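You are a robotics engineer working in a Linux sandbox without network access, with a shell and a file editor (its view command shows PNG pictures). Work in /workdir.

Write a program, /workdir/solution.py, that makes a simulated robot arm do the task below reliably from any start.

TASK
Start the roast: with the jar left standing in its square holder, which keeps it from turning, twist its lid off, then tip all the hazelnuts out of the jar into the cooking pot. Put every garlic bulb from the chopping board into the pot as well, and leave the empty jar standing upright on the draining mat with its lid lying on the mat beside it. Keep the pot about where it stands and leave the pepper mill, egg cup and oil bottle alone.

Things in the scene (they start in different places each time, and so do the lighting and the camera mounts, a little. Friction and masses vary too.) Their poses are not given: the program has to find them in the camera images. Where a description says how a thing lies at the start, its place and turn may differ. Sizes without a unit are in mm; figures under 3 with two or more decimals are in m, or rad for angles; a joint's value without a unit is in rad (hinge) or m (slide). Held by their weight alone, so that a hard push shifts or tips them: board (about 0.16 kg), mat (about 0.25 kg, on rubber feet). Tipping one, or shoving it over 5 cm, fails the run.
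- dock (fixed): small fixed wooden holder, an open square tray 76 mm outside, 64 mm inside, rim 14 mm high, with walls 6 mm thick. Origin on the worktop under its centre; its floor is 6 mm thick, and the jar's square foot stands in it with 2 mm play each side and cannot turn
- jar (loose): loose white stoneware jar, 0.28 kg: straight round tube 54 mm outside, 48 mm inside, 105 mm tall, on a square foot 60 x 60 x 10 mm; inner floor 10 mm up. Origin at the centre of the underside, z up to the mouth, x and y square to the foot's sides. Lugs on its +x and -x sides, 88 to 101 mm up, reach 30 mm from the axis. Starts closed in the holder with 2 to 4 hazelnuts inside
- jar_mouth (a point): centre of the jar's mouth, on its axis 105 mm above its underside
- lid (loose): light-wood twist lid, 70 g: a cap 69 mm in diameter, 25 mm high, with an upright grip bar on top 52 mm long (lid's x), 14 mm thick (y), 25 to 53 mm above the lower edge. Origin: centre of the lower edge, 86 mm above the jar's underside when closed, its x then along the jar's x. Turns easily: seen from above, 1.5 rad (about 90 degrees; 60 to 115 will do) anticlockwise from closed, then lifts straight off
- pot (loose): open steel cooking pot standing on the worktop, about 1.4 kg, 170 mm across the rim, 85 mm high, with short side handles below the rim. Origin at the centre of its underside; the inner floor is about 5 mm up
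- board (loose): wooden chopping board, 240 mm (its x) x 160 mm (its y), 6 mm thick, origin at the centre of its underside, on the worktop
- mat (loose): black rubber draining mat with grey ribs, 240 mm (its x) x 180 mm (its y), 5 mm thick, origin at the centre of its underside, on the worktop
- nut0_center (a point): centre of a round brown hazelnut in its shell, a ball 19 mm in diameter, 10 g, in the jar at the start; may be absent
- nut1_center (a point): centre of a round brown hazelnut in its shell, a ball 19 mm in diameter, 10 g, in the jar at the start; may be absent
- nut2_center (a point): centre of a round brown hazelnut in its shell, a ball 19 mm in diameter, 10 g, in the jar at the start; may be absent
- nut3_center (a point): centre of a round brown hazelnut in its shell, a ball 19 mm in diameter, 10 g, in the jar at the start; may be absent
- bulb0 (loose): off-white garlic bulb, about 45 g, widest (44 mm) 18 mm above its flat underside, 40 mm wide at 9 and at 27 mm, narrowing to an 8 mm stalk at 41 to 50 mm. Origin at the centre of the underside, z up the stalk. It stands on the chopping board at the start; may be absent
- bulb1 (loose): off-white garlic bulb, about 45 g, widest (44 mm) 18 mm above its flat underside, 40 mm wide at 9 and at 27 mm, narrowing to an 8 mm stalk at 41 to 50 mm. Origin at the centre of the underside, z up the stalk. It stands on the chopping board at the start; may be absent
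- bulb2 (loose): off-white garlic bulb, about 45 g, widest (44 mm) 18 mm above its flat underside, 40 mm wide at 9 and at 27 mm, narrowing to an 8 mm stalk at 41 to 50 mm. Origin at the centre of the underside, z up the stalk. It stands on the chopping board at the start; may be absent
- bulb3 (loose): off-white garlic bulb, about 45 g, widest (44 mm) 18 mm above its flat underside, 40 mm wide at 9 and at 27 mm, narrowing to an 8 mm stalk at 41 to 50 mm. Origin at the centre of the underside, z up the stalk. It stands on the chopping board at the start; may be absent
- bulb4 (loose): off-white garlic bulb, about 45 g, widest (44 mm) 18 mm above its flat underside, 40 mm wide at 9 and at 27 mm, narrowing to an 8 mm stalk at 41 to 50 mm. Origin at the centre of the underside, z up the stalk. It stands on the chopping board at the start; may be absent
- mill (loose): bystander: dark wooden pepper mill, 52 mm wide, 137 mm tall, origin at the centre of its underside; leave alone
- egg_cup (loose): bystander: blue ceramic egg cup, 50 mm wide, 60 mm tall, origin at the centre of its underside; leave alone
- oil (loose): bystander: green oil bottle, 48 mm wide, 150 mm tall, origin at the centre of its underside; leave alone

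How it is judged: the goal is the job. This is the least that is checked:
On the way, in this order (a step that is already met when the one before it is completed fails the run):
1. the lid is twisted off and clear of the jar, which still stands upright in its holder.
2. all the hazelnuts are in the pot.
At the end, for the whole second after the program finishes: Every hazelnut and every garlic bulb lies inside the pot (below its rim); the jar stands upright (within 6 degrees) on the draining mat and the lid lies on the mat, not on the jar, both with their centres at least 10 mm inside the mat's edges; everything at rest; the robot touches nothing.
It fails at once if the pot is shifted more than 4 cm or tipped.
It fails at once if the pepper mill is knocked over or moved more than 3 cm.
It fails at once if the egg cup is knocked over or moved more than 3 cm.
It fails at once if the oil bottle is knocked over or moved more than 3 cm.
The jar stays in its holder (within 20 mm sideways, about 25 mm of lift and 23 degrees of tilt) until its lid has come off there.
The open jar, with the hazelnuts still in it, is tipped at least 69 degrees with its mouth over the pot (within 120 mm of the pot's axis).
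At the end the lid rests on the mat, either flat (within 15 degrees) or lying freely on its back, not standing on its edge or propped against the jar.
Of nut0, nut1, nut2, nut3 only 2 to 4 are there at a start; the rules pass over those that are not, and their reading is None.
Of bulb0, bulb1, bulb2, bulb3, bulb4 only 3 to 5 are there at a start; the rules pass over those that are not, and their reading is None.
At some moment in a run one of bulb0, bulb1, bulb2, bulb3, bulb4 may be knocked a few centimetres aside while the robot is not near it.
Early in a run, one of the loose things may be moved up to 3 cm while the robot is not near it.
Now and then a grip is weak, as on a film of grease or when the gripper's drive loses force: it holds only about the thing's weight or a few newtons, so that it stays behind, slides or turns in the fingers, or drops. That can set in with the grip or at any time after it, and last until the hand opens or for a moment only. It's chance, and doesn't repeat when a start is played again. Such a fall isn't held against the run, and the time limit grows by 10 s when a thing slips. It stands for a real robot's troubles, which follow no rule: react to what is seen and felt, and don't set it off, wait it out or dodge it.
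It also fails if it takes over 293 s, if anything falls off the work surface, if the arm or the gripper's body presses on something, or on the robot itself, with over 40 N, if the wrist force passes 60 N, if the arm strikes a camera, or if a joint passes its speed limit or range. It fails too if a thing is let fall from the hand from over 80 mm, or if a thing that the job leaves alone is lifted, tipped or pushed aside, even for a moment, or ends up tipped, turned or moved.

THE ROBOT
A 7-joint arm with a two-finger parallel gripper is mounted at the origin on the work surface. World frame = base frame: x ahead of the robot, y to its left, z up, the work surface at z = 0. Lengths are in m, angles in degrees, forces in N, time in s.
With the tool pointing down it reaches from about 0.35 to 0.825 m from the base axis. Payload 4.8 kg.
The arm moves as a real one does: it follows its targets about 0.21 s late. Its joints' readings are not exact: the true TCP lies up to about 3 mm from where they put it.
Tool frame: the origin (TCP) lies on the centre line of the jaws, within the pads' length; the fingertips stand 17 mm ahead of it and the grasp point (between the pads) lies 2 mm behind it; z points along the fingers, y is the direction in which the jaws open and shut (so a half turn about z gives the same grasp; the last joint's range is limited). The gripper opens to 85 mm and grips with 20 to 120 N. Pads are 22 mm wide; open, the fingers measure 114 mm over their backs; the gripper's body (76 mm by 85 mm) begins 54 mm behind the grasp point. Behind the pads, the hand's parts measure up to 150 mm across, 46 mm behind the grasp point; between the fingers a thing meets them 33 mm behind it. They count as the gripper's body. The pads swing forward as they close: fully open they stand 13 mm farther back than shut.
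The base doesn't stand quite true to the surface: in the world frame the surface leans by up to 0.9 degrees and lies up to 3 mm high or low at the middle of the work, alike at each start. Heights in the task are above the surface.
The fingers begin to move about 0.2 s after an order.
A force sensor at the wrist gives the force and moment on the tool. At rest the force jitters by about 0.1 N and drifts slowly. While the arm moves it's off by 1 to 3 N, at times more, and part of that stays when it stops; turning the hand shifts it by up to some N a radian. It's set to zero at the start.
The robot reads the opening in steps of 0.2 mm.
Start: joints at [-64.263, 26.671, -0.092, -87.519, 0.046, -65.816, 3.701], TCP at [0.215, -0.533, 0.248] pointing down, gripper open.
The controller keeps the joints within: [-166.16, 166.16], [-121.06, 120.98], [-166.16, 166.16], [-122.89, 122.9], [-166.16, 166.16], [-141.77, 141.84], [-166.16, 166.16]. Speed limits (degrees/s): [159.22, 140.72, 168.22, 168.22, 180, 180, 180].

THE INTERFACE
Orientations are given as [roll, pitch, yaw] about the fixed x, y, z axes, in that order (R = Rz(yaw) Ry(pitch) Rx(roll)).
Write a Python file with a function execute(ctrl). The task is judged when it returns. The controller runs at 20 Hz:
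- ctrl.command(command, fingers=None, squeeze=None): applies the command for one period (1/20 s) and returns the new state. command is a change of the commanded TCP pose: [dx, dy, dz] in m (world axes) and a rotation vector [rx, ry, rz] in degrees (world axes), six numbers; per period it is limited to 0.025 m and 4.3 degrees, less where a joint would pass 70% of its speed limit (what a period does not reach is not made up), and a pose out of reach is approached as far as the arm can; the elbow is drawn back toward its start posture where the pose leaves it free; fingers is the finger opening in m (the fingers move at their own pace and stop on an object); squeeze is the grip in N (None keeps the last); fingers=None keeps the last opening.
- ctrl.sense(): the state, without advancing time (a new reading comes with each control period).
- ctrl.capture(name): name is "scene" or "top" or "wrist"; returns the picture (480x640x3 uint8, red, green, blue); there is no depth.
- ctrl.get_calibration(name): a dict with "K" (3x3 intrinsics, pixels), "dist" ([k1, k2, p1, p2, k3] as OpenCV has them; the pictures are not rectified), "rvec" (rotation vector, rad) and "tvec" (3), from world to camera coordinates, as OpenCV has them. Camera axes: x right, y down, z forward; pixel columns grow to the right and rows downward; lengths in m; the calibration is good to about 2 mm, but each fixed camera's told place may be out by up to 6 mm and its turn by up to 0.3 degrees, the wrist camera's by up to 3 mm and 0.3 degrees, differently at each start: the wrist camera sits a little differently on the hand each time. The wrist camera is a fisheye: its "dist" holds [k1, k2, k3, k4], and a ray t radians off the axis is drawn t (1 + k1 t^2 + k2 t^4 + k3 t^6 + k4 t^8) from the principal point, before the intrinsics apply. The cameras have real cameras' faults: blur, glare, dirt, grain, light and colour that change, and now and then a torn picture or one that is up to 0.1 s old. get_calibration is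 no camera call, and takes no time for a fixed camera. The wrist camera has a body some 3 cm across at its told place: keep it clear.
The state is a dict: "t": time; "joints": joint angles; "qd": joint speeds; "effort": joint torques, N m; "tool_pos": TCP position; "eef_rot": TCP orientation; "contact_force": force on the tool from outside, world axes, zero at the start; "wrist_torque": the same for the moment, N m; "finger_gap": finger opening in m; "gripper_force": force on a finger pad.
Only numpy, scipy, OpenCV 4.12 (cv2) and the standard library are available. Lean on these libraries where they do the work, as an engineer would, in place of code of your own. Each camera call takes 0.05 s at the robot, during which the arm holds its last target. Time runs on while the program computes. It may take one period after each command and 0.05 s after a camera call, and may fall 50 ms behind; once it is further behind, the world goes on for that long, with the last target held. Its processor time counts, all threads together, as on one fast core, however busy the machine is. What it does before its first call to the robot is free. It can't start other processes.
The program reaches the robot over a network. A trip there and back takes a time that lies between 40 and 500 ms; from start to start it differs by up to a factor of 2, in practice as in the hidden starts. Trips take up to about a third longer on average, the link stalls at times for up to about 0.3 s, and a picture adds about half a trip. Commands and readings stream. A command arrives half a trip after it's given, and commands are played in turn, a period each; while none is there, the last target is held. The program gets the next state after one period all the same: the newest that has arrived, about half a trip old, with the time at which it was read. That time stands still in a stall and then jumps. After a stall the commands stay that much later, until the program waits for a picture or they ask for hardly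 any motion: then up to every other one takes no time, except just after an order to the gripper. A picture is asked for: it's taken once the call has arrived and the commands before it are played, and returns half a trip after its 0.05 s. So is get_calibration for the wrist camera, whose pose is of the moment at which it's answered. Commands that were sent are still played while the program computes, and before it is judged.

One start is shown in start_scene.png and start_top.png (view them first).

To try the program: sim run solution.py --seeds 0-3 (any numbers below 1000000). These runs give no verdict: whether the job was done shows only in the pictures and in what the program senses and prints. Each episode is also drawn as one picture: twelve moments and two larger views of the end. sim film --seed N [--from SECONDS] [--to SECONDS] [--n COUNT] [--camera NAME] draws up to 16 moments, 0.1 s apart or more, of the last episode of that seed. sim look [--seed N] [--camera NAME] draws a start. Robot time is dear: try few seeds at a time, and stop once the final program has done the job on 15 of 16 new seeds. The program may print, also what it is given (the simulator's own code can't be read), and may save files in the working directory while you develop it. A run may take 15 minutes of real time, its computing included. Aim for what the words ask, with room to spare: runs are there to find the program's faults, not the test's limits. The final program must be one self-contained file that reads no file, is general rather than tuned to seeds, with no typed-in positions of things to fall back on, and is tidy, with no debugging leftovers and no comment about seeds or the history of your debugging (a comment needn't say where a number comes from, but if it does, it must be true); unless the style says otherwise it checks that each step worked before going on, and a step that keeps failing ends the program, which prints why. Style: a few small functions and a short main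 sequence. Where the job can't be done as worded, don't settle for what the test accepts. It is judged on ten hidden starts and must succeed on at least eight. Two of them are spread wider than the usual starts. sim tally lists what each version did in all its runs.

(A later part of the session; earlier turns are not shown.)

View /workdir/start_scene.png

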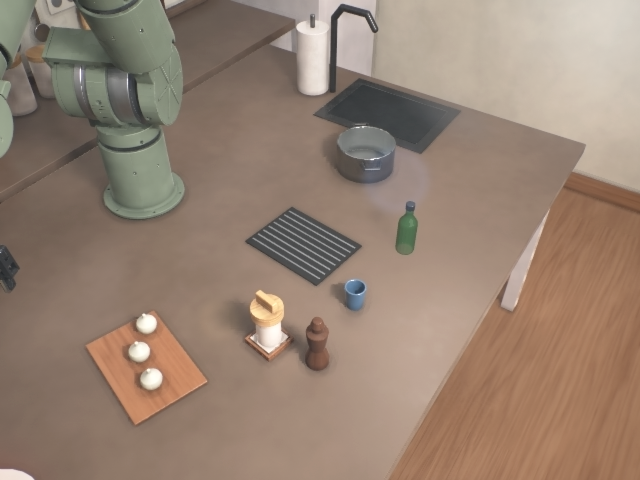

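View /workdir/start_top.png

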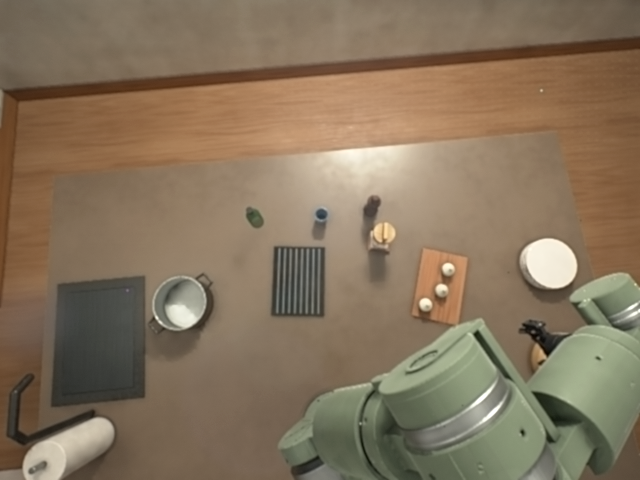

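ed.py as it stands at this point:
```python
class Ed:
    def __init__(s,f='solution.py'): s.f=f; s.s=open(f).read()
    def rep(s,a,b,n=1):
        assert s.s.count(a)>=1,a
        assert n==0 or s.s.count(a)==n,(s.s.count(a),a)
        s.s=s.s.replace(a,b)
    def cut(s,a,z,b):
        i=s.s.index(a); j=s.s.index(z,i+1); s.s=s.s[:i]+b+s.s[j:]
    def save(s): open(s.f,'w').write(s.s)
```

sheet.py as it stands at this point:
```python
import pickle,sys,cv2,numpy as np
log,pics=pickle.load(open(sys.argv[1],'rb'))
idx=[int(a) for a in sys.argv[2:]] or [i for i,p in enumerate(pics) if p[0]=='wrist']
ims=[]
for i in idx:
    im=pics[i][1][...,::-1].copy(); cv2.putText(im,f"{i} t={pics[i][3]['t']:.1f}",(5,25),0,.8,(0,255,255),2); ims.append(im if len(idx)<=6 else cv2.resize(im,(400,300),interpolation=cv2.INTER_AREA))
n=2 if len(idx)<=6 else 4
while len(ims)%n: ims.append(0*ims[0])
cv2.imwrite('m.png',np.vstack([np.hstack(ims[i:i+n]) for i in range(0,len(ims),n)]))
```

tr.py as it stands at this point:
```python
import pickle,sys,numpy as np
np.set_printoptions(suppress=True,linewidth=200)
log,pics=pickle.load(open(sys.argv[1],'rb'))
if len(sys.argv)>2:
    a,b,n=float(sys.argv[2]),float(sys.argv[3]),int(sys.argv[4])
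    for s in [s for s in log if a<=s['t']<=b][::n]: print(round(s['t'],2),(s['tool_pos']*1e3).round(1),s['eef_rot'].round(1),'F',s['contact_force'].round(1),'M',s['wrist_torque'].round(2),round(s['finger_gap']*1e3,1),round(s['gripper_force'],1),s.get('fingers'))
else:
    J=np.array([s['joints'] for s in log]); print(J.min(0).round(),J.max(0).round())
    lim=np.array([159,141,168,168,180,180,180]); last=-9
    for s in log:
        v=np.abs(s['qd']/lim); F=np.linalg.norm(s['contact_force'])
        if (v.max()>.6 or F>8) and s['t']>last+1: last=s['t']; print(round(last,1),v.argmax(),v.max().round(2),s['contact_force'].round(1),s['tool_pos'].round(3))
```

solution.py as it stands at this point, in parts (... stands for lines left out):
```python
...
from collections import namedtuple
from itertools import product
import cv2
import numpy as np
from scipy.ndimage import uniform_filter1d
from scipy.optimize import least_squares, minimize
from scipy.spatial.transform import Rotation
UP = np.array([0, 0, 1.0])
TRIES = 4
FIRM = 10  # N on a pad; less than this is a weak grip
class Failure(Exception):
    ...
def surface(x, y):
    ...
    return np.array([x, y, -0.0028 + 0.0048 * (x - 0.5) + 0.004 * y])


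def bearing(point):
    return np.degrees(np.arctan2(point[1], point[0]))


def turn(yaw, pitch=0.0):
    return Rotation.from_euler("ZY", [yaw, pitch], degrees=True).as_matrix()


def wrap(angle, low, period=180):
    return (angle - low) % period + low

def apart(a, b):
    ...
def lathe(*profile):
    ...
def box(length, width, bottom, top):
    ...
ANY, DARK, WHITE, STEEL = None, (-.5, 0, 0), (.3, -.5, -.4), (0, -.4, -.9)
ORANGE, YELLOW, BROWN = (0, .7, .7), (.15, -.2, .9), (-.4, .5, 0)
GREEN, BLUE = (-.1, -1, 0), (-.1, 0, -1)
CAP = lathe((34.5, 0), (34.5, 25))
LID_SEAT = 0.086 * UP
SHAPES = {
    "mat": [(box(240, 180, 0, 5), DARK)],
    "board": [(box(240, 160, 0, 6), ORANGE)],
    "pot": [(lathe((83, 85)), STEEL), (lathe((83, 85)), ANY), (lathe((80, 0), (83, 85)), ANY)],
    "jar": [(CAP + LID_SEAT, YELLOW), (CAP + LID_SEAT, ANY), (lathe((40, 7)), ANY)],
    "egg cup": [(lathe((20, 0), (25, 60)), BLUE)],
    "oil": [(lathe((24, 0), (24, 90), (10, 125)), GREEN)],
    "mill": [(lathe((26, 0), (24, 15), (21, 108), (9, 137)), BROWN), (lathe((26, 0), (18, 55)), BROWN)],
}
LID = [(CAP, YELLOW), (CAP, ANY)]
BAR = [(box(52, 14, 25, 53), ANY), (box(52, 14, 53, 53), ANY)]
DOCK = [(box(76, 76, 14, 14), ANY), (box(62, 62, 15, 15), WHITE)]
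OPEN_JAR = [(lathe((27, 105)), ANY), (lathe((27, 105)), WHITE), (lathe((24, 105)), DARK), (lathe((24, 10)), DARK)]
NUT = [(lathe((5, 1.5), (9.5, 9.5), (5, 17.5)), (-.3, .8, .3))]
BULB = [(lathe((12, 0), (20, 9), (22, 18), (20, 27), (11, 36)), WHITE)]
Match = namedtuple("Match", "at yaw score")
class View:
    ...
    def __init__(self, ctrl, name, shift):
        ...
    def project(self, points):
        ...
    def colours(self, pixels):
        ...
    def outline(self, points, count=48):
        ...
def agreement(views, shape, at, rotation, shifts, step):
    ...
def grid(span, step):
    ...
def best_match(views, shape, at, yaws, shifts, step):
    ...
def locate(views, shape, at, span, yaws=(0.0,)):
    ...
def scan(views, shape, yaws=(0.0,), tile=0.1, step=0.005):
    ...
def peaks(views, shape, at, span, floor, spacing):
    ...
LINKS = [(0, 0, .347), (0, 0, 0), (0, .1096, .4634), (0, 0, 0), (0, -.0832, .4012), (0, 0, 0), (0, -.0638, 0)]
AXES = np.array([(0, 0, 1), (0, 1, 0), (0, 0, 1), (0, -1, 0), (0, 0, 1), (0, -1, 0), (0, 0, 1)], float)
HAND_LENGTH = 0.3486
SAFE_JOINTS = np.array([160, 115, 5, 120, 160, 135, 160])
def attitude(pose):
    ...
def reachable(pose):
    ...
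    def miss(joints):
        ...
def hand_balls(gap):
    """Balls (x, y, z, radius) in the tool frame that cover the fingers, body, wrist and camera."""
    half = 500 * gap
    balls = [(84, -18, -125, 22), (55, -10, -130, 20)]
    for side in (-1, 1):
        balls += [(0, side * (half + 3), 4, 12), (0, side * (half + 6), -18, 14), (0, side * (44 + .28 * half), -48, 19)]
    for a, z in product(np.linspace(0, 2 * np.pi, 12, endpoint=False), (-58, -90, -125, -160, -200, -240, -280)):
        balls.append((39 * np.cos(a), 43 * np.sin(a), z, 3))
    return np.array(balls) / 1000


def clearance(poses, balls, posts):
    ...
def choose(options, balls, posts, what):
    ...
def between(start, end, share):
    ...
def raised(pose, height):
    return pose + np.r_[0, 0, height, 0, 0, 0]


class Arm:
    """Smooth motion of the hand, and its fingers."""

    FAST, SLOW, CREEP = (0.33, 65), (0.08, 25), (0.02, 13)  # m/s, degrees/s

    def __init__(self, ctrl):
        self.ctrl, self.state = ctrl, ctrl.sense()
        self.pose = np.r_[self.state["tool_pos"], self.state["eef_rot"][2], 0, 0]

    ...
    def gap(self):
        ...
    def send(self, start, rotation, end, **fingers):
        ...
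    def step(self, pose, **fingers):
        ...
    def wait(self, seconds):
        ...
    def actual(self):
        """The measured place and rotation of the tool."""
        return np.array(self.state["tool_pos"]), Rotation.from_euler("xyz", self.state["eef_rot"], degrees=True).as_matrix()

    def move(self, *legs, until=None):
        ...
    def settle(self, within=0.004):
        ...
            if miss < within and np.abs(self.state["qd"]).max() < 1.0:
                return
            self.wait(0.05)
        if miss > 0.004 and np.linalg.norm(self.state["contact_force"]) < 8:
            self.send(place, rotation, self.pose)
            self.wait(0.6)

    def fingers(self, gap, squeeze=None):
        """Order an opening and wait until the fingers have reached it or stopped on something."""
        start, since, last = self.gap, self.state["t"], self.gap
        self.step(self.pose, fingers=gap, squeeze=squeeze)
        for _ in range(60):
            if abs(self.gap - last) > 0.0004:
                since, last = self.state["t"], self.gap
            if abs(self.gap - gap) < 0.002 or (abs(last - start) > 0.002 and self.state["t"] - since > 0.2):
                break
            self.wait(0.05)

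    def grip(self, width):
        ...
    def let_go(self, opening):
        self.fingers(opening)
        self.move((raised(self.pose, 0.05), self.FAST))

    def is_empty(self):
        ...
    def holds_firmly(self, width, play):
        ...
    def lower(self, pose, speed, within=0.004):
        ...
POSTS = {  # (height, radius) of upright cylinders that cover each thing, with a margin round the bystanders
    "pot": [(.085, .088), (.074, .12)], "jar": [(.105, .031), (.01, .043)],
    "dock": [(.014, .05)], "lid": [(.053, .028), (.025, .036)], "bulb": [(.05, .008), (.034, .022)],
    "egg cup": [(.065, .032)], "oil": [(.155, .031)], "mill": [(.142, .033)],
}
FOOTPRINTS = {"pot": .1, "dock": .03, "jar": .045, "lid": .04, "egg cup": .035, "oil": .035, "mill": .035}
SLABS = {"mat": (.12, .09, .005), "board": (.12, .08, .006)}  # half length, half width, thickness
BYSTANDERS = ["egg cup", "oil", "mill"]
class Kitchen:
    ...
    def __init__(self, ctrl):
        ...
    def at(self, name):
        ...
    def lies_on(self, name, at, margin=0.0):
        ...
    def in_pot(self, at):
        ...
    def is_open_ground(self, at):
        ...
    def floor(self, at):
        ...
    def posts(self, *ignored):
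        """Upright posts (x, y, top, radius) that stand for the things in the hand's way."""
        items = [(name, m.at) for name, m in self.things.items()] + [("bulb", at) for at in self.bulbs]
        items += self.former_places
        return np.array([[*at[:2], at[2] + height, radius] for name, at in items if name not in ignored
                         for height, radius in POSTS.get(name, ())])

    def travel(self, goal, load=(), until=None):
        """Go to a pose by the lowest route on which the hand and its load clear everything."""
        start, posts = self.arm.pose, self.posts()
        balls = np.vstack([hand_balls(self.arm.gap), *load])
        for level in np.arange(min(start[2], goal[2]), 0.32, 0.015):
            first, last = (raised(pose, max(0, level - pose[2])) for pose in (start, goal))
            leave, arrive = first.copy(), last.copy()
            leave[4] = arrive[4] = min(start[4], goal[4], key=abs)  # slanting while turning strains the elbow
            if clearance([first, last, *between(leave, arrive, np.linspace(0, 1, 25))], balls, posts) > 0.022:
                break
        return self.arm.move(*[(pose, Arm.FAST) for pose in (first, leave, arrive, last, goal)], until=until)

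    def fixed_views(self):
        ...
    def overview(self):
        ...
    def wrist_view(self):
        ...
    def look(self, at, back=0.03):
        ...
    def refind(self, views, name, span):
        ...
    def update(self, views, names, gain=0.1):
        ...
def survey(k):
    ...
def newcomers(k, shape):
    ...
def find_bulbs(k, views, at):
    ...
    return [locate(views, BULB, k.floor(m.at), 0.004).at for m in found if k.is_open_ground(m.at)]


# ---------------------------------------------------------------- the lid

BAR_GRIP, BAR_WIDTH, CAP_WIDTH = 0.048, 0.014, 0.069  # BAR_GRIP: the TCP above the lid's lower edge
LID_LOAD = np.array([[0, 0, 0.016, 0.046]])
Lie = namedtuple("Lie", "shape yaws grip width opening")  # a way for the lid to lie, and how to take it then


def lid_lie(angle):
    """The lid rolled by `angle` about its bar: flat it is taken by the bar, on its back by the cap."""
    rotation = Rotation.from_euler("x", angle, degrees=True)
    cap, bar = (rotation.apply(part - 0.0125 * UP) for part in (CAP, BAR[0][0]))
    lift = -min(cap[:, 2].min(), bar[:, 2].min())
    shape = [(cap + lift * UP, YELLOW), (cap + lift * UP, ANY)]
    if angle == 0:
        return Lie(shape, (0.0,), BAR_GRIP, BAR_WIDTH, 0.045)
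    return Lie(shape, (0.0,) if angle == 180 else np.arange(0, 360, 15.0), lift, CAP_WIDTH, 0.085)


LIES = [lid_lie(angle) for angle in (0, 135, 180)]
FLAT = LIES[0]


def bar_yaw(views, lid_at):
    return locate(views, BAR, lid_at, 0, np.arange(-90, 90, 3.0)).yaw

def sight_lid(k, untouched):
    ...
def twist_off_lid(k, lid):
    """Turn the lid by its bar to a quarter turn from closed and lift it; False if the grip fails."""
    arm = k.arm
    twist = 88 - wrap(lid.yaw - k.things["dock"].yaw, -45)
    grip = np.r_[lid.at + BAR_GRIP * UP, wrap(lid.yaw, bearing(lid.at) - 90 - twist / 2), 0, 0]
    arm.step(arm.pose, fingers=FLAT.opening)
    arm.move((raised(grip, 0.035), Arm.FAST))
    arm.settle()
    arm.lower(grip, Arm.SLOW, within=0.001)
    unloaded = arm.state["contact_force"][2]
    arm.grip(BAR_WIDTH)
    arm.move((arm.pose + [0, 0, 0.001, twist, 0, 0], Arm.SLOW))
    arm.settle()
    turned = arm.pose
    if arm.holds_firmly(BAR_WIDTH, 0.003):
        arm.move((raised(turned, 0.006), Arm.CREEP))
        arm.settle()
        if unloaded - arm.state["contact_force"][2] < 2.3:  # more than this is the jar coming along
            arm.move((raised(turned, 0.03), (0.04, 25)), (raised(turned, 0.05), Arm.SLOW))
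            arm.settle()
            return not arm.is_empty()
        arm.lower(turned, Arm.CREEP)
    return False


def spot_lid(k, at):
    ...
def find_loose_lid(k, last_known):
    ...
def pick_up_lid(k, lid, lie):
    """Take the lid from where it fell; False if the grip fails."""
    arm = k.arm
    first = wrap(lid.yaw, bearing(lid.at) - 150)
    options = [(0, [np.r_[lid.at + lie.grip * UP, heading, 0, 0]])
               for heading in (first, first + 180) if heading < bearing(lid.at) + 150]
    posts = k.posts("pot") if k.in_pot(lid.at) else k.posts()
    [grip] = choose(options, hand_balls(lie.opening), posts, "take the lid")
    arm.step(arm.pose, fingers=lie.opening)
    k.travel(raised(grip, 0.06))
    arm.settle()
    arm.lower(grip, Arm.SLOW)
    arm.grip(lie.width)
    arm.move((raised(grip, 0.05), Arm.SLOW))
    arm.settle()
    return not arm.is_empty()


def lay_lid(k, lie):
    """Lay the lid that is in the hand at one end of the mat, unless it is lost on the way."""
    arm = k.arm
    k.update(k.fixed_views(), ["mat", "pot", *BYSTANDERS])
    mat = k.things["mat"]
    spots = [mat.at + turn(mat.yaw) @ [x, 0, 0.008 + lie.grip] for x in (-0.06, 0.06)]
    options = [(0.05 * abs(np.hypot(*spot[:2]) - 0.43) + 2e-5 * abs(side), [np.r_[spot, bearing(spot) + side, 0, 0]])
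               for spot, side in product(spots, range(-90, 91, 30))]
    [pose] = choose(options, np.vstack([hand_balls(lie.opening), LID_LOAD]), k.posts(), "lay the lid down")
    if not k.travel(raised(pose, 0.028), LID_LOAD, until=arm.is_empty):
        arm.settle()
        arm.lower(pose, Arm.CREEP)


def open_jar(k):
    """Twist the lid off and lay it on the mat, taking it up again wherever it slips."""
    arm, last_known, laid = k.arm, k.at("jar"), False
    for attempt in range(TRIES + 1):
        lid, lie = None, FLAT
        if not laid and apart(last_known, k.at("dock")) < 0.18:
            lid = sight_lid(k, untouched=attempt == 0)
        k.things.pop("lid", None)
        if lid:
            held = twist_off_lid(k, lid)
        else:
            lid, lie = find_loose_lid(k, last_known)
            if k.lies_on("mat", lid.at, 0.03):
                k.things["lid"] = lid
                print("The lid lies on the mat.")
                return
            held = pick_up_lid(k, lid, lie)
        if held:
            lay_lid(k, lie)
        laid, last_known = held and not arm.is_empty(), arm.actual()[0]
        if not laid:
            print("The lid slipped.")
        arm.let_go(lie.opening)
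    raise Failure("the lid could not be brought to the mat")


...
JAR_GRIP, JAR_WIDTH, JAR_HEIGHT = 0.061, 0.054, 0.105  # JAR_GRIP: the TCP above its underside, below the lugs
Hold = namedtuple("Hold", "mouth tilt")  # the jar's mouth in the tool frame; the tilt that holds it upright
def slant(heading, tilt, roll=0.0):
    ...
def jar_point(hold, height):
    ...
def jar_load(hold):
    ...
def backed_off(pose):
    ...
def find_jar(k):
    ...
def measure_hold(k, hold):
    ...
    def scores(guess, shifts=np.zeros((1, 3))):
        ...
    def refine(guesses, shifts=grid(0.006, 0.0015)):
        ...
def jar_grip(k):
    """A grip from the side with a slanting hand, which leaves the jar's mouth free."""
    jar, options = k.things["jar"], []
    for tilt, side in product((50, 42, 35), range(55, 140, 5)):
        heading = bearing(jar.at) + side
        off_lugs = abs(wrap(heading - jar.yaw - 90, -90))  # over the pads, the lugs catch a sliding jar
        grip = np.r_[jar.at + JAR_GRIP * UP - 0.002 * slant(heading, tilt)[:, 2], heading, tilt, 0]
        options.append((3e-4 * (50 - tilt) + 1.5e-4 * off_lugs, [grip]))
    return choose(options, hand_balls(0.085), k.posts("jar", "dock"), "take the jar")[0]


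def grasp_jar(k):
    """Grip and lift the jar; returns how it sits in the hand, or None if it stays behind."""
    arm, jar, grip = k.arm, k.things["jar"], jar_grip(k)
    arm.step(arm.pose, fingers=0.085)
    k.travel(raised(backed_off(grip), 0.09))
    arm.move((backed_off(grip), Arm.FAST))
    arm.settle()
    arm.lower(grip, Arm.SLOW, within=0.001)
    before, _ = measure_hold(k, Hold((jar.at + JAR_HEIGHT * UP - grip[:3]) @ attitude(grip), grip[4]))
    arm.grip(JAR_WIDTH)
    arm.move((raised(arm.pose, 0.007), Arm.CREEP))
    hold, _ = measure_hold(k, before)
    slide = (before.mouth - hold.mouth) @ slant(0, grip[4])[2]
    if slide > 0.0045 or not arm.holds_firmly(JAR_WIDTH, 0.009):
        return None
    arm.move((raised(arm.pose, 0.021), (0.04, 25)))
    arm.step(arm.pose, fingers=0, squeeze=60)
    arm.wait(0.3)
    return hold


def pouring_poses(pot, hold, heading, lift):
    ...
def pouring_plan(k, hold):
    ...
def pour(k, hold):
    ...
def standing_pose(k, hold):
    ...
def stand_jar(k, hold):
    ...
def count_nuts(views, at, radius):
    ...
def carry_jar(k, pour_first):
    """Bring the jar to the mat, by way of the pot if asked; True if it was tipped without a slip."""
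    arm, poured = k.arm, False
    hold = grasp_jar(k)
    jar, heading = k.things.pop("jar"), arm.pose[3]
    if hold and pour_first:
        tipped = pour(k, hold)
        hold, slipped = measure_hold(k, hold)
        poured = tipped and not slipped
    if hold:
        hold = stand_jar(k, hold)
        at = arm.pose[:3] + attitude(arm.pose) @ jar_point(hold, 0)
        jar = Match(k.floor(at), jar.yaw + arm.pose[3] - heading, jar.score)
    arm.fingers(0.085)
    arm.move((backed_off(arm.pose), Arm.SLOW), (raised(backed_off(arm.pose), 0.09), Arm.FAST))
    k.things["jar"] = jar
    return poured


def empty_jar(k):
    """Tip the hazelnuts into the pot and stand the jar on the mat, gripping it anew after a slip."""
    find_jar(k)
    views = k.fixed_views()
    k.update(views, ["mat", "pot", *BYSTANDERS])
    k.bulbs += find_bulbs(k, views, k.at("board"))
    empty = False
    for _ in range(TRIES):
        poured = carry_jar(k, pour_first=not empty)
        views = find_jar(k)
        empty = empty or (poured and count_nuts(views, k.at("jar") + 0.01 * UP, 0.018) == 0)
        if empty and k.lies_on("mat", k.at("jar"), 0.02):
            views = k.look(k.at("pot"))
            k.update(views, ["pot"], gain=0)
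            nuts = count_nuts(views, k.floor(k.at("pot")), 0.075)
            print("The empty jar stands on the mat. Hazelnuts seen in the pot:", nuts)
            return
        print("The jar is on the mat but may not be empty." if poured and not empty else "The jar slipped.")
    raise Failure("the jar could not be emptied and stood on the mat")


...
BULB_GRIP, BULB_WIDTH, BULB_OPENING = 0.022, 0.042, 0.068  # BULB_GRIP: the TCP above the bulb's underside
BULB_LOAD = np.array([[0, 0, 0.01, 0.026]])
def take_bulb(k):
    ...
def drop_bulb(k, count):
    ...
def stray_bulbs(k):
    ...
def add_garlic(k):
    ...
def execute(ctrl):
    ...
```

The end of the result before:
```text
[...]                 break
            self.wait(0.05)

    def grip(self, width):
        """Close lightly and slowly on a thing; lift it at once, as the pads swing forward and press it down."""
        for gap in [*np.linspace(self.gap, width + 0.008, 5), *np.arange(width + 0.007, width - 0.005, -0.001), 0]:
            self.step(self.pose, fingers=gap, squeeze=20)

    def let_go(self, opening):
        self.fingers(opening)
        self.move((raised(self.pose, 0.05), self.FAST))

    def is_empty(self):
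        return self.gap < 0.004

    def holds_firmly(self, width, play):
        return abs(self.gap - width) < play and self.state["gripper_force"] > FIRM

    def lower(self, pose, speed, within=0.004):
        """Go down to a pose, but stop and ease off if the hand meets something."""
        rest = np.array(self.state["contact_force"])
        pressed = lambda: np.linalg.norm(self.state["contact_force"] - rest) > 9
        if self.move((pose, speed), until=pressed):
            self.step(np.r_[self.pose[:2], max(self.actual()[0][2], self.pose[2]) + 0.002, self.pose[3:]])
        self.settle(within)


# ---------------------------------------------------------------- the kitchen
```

```bash
cd /workdir; cat > edit8.py <<'E'
from ed import Ed
e=Ed()
e.rep('''def turn(yaw, pitch=0.0):
    return Rotation.from_euler("ZY", [yaw, pitch], degrees=True).as_matrix()''','''def turn(yaw):
    return Rotation.from_euler("z", yaw, degrees=True).as_matrix()''')
e.rep('''        balls += [(0, side * (half + 3), 4, 12), (0, side * (half + 6), -18, 14), (0, side * (44 + .28 * half), -48, 19)]''','''        balls += [(0, side * (half + 3), 4, 12), (0, side * (half + 6), -18, 14)]
        balls += [(0, side * (44 + 0.28 * half), -48, 19)]''')
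e.rep('''        return np.array(self.state["tool_pos"]), Rotation.from_euler("xyz", self.state["eef_rot"], degrees=True).as_matrix()''','''        rotation = Rotation.from_euler("xyz", self.state["eef_rot"], degrees=True)
        return np.array(self.state["tool_pos"]), rotation.as_matrix()''')
e.cut('    def fingers(self, gap','    def grip(','''    def open(self, gap):
        """Open the fingers and wait for them."""
        for _ in range(40):
            self.step(self.pose, fingers=gap)
            if self.gap > gap - 0.002:
                break

''')
e.rep('self.fingers(opening)','self.open(opening)'); e.rep('arm.fingers(0.085)','arm.open(0.085)')
e.rep('''    FAST, SLOW, CREEP = (0.33, 65), (0.08, 25), (0.02, 13)  # m/s, degrees/s''','''    FAST, SLOW, GENTLE, CREEP = (0.33, 65), (0.08, 25), (0.04, 25), (0.02, 13)  # m/s, degrees/s''')
e.rep('), (0.04, 25))','), Arm.GENTLE)',2)
e.rep('''LINKS = [''','''# The arm's geometry, fitted to its joint and tool readings.
LINKS = [''')
e.save()
E
python3 edit8.py; python3 -c "import solution"; grep -n "GENTLE\|\.fingers(" solution.py
mk(){ (cat solution.py; echo "FAULTS=$2"; echo "$4"; cat inj.txt wrap.txt) > inj$1.py; sim run inj$1.py --seeds $3 > outi$1.txt 2>&1 & }
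SK='def empty_jar(k): pass
def add_garlic(k): pass'
mk A '[("lay_lid","travel",lambda n,p:n>2,.03,6)]' 101 "$SK"
mk B '[("lay_lid","travel",lambda n,p:p[1]>-.045,.03,6)]' 102 "$SK"
mk C '[("pour","move",lambda n,p:p[5]>150,.056,12)]' 103 'def add_garlic(k): pass'
wait; cat outi[ABC].txt | cut -c1-200
```

```text
249:    FAST, SLOW, GENTLE, CREEP = (0.33, 65), (0.08, 25), (0.04, 25), (0.02, 13)  # m/s, degrees/s
538:            arm.move((raised(turned, 0.03), Arm.GENTLE), (raised(turned, 0.05), Arm.SLOW))
715:    arm.move((raised(arm.pose, 0.021), Arm.GENTLE))
seed 101: ran (52.35 s, 4.24 s of it while the program computed)
  peaks (forces smoothed over 0.04 s; joint_speed as a share of its limit): {'wrist_N': 4.31, 'joint_speed': 0.38}
  printed:
    REC /workdir/d/r1799223969220_1821.pkl
    Bulbs on the board: 3
    INJECT lay_lid 33.3333 [ 0.5229  0.2387  0.1879 93.8459  0.      0.    ]
    The lid slipped.
    Stopped: there is no room for the hand to take the lid
seed 101 drawn, picture: /workdir/pics/film_39_101.png
1 run
seed 102: stopped at 40.33 s: the force at the wrist passed 60 N (40.33 s, 4.53 s of it while the program computed)
  peaks (forces smoothed over 0.04 s; joint_speed as a share of its limit): {'wrist_N': 74.81, 'joint_speed': 0.35}
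  printed:
    REC /workdir/d/r1799223969262_6968.pkl
    Bulbs on the board: 3
    INJECT lay_lid 29.8833 [ 0.5152 -0.0421  0.1872 68.1683  0.      0.    ]
    The lid slipped.
seed 102 drawn, picture: /workdir/pics/film_38_102.png
1 run
seed 103: ran (96.29 s, 6.3 s of it while the program computed)
  peaks (forces smoothed over 0.04 s; joint_speed as a share of its limit): {'wrist_N': 6.42, 'joint_speed': 0.55}
  printed:
    REC /workdir/d/r1799223969267_7056.pkl
    Bulbs on the board: 4
    The lid lies on the mat.
    INJECT pour 70.7 [  0.4451  -0.0066   0.1608  81.1193  66.3063 150.5263]
    The jar slipped.
    Stopped: there is no room for the hand to take the jar
seed 103 drawn, picture: /workdir/pics/film_37_103.png
1 run
```

```bash
cd /workdir; python3 sheet.py d/r1799223969220_1821.pkl; cp m.png m1.png;  python3 sheet.py d/r1799223969267_7056.pkl; cp m.png m2.png; python3 sheet.py d/r1799223969262_6968.pkl; python3 tr.py d/r1799223969262_6968.pkl 38.5 41 3
```

View /workdir/m1.png

View /workdir/m2.png

View /workdir/m.png

```text
38.5 [476.9  70.2  96.7] [-180.     0.   -38.4] F [-0.3  0.2 -0.2] M [ 0.  0. -0.] 85.0 0.0 None
38.65 [476.7  70.1  96.4] [180.    0.  -38.3] F [-0.3 -0.1 -0.1] M [-0.   -0.   -0.01] 85.0 0.0 None
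38.8 [476.9  70.1  96.6] [180.    0.  -38.3] F [-0.4 -0.4  0.2] M [ 0. -0. -0.] 85.0 0.0 None
38.95 [476.9  70.1  96.6] [-180.     0.   -38.3] F [-0.1 -0.1 -0.1] M [-0.  0.  0.] 85.0 0.0 None
39.1 [476.9  70.1  96.7] [-180.     0.   -38.3] F [-0.1 -0.2 -0.2] M [-0.  0. -0.] 85.0 0.0 None
39.25 [476.8  70.1  96.6] [-180.     0.   -38.3] F [-0.1  0.  -0.3] M [0. 0. 0.] 85.0 0.0 None
39.4 [476.9  70.1  96.6] [-180.     0.   -38.3] F [-0.1 -0.1  0.2] M [-0.  0.  0.] 85.0 0.0 None
39.55 [476.9  70.1  96.6] [-180.     0.   -38.3] F [-0.1 -0.2 -0. ] M [-0.01  0.   -0.  ] 85.0 0.0 None
39.7 [476.9  70.1  96.6] [-180.     0.   -38.3] F [-0.2 -0.1  0.1] M [0. 0. 0.] 85.0 0.0 None
39.79 [476.9  70.1  96.5] [-180.     0.   -38.3] F [-0.2 -0.2  0.2] M [-0.    0.    0.01] 85.0 0.0 None
40.0 [477.9  70.5  95.3] [-179.8   -0.1  -38.3] F [ 0.4 -0.4  0. ] M [-0.01  0.   -0.01] 85.0 0.0 None
40.15 [478.6  70.7  93.5] [-179.7   -0.2  -38.3] F [0.1 0.2 0.5] M [ 0.    0.01 -0.01] 85.0 0.0 None
```

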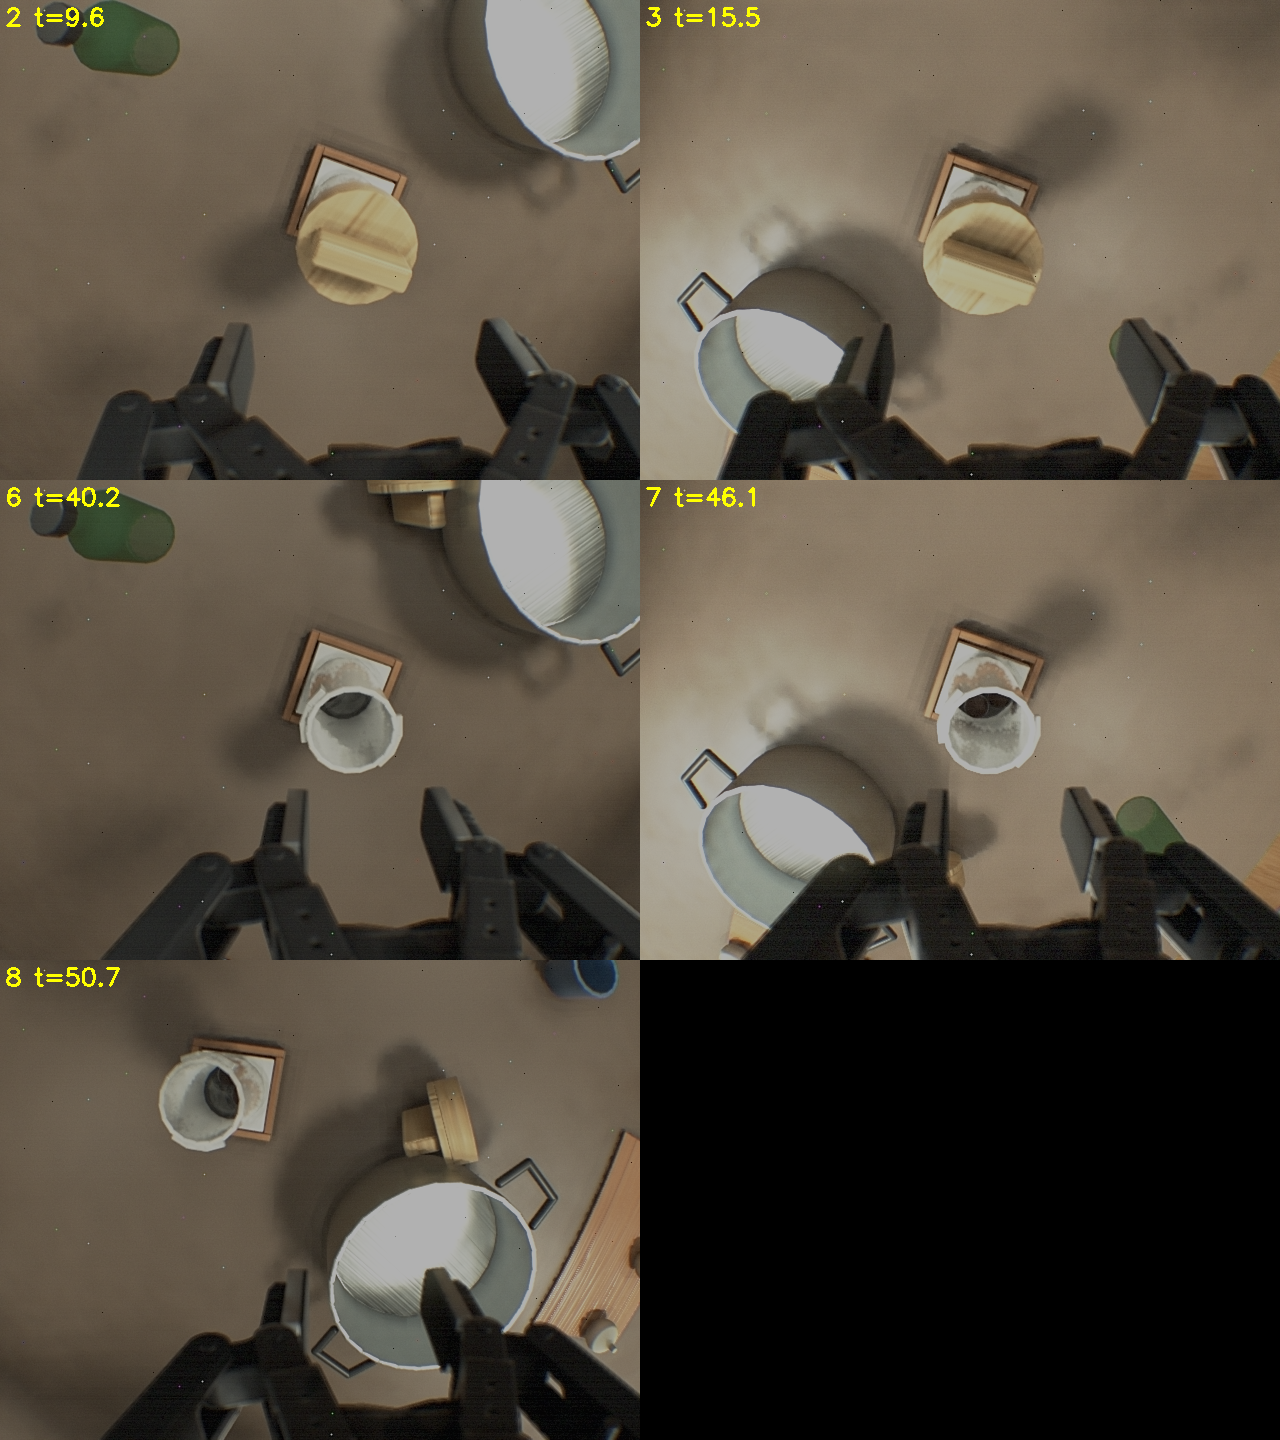

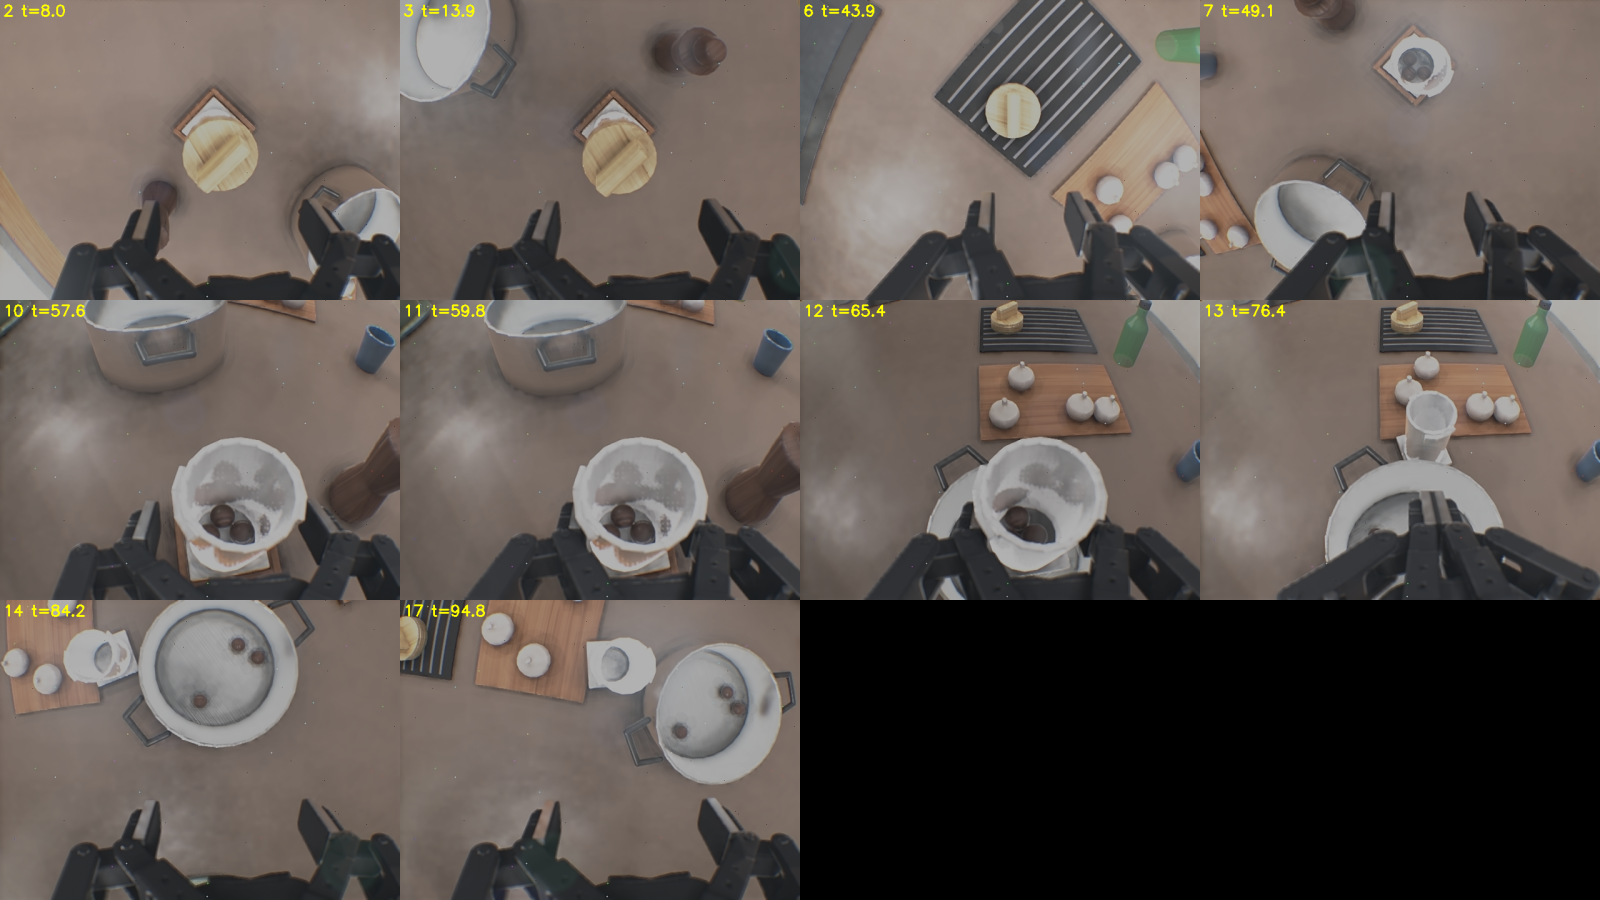

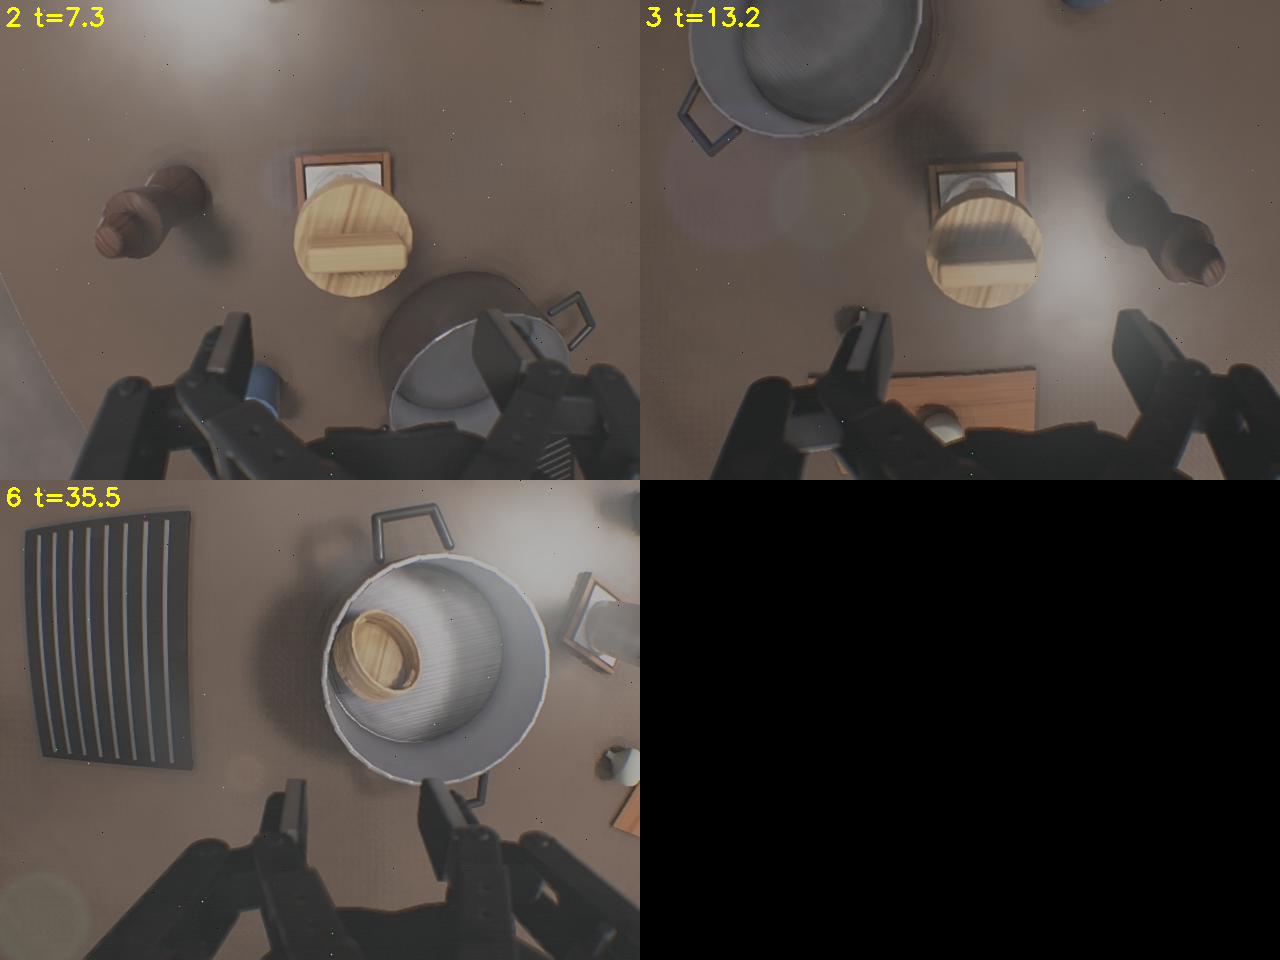

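```bash
cd /workdir; cat > edit9.py <<'E'
from ed import Ed
e=Ed()
e.rep('''    def travel(self, goal''','''    def posts_round(self, at, *ignored):
        """The posts for reaching to a place; inside the pot, a ring of them stands for its wall."""
        if not self.in_pot(at):
            return self.posts(*ignored)
        wall = [[*self.at("pot") + turn(a) @ [0.12, 0, 0.085], 0.04] for a in range(0, 360, 8)]
        return np.vstack([self.posts("pot", *ignored), wall])

    def travel(self, goal''')
e.rep('''    posts = k.posts("pot") if k.in_pot(lid.at) else k.posts()
    [grip] = choose(options, hand_balls(lie.opening), posts, "take the lid")''','''    [grip] = choose(options, hand_balls(lie.opening), k.posts_round(lid.at), "take the lid")''')
e.rep('''    first = wrap(lid.yaw, bearing(lid.at) - 150)
    options = [(0, [np.r_[lid.at + lie.grip * UP, heading, 0, 0]])
               for heading in (first, first + 180) if heading < bearing(lid.at) + 150]
''','''    askew = (0,) if lie is FLAT else (0, -15, 15, -30, 30)
    options = [(2e-4 * abs(a), [np.r_[lid.at + lie.grip * UP, lid.yaw + a + half_turns, 0, 0]])
               for a, half_turns in product(askew, range(-540, 361, 180))
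               if abs(lid.yaw + a + half_turns - bearing(lid.at)) < 140]
''')
e.rep('''    k.travel(raised(grip, 0.06))
''','''    k.travel(raised(grip, 0.08))
''')
e.rep('''"shape yaws grip width opening")  # a way for the lid to lie, and how to take it then''','''"shape yaws grip width opening tip")  # a way for the lid to lie, and how to handle it then''')
e.rep('''    """The lid rolled by `angle` about its bar: flat it is taken by the bar, on its back by the cap."""''','''    """The lid rolled by `angle` about its bar. Flat, it is taken by the bar; otherwise by the cap,
    and from its edge it is tipped onto its back."""''')
e.rep('BAR_WIDTH, 0.045)','BAR_WIDTH, 0.045, 0)')
e.rep('CAP_WIDTH, 0.085)','CAP_WIDTH, 0.085, max(0, 135 - angle))')
e.rep('(0, 135, 180)','(0, 90, 135, 180)')
e.rep('def lay_lid(k, lie):','def lay_lid(k, lie, tilt):')
e.rep('bearing(spot) + side, 0, 0]])\n               for spot, side','bearing(spot) + side, tilt, 0]])\n               for spot, side')
e.rep('if k.lies_on("mat", lid.at, 0.03):','if k.lies_on("mat", lid.at, 0.03) and not lie.tip:')
e.rep('            lay_lid(k, lie)','            lay_lid(k, lie, lie.tip * np.sign(np.cos(np.radians(arm.pose[3] - lid.yaw))))')
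e.cut('    """A grip from the side','    jar, options','''    """A grip from the side with a slanting hand, which leaves the jar's mouth free for pouring.
    Where there is no room for that, a grip from above, which will do for carrying it."""
''')
e.rep('''    return choose(options, hand_balls(0.085), k.posts("jar", "dock"), "take the jar")[0]''','''    options += [(0.035, [np.r_[jar.at + 0.08 * UP, bearing(jar.at) + side, 0, 0]]) for side in range(-90, 91, 15)]
    return choose(options, hand_balls(0.085), k.posts_round(jar.at, "jar", "dock"), "take the jar")[0]''')
e.rep('if hold and pour_first:','if hold and pour_first and hold.tilt > 25:')
e.rep('''        print("The jar is on the mat but may not be empty." if poured and not empty else "The jar slipped.")''','''        print("The jar is not yet empty and on the mat: taking it again.")''')
e.save()
E
python3 edit9.py
mk(){ (cat solution.py; echo "FAULTS=$2"; echo "$4"; cat inj.txt wrap.txt) > inj$1.py; sim run inj$1.py --seeds $3 > outi$1.txt 2>&1 & }
SK='def empty_jar(k): pass
def add_garlic(k): pass'
mk A '[("lay_lid","travel",lambda n,p:n>2,.03,6)]' 101 "$SK"
mk B '[("lay_lid","travel",lambda n,p:p[1]>-.045,.03,6)]' 102 "$SK"
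mk C '[("pour","move",lambda n,p:p[5]>150,.056,12)]' 103 'def add_garlic(k): pass'
mk D '[("lay_lid","travel",lambda n,p:n>3,.03,6)]' 107 "$SK"
wait; cat outi[ABCD].txt | cut -c1-200
```

```text
seed 101: ran (72.15 s, 4.99 s of it while the program computed)
  peaks (forces smoothed over 0.04 s; joint_speed as a share of its limit): {'wrist_N': 12.63, 'joint_speed': 0.43}
  printed:
    REC /workdir/d/r1799224301064_1821.pkl
    Bulbs on the board: 3
    INJECT lay_lid 33.5917 [ 0.5229  0.2387  0.1879 94.1789  0.      0.    ]
    The lid slipped.
    The lid lies on the mat.
seed 101 drawn, picture: /workdir/pics/film_41_101.png
1 run
seed 102: ran (36.3 s, 4.23 s of it while the program computed)
  peaks (forces smoothed over 0.04 s; joint_speed as a share of its limit): {'wrist_N': 8.41, 'joint_speed': 0.35}
  printed:
    REC /workdir/d/r1799224301127_6968.pkl
    Bulbs on the board: 3
    INJECT lay_lid 29.0 [ 0.5152 -0.0421  0.1872 68.4264  0.      0.    ]
    The lid slipped.
    Stopped: there is no room for the hand to take the lid
seed 102 drawn, picture: /workdir/pics/film_40_102.png
1 run
seed 103: ran (137.82 s, 6.46 s of it while the program computed)
  peaks (forces smoothed over 0.04 s; joint_speed as a share of its limit): {'wrist_N': 9.09, 'joint_speed': 0.55}
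  printed:
    REC /workdir/d/r1799224301055_7056.pkl
    Bulbs on the board: 4
    The lid lies on the mat.
    INJECT pour 71.0083 [  0.4445  -0.0075   0.1612  81.1193  66.4407 150.5263]
    The jar is not yet empty and on the mat: taking it again.
    The empty jar stands on the mat. Hazelnuts seen in the pot: 3
seed 103 drawn, picture: /workdir/pics/film_43_103.png
1 run
seed 107: ran (63.65 s, 4.87 s of it while the program computed)
  peaks (forces smoothed over 0.04 s; joint_speed as a share of its limit): {'wrist_N': 5.31, 'joint_speed': 0.35}
  printed:
    REC /workdir/d/r1799224301056_450.pkl
    Bulbs on the board: 3
    INJECT lay_lid 34.0667 [  0.4087   0.3386   0.1897 103.1831   0.       0.    ]
    The lid slipped.
    The lid lies on the mat.
seed 107 drawn, picture: /workdir/pics/film_42_107.png
1 run
```

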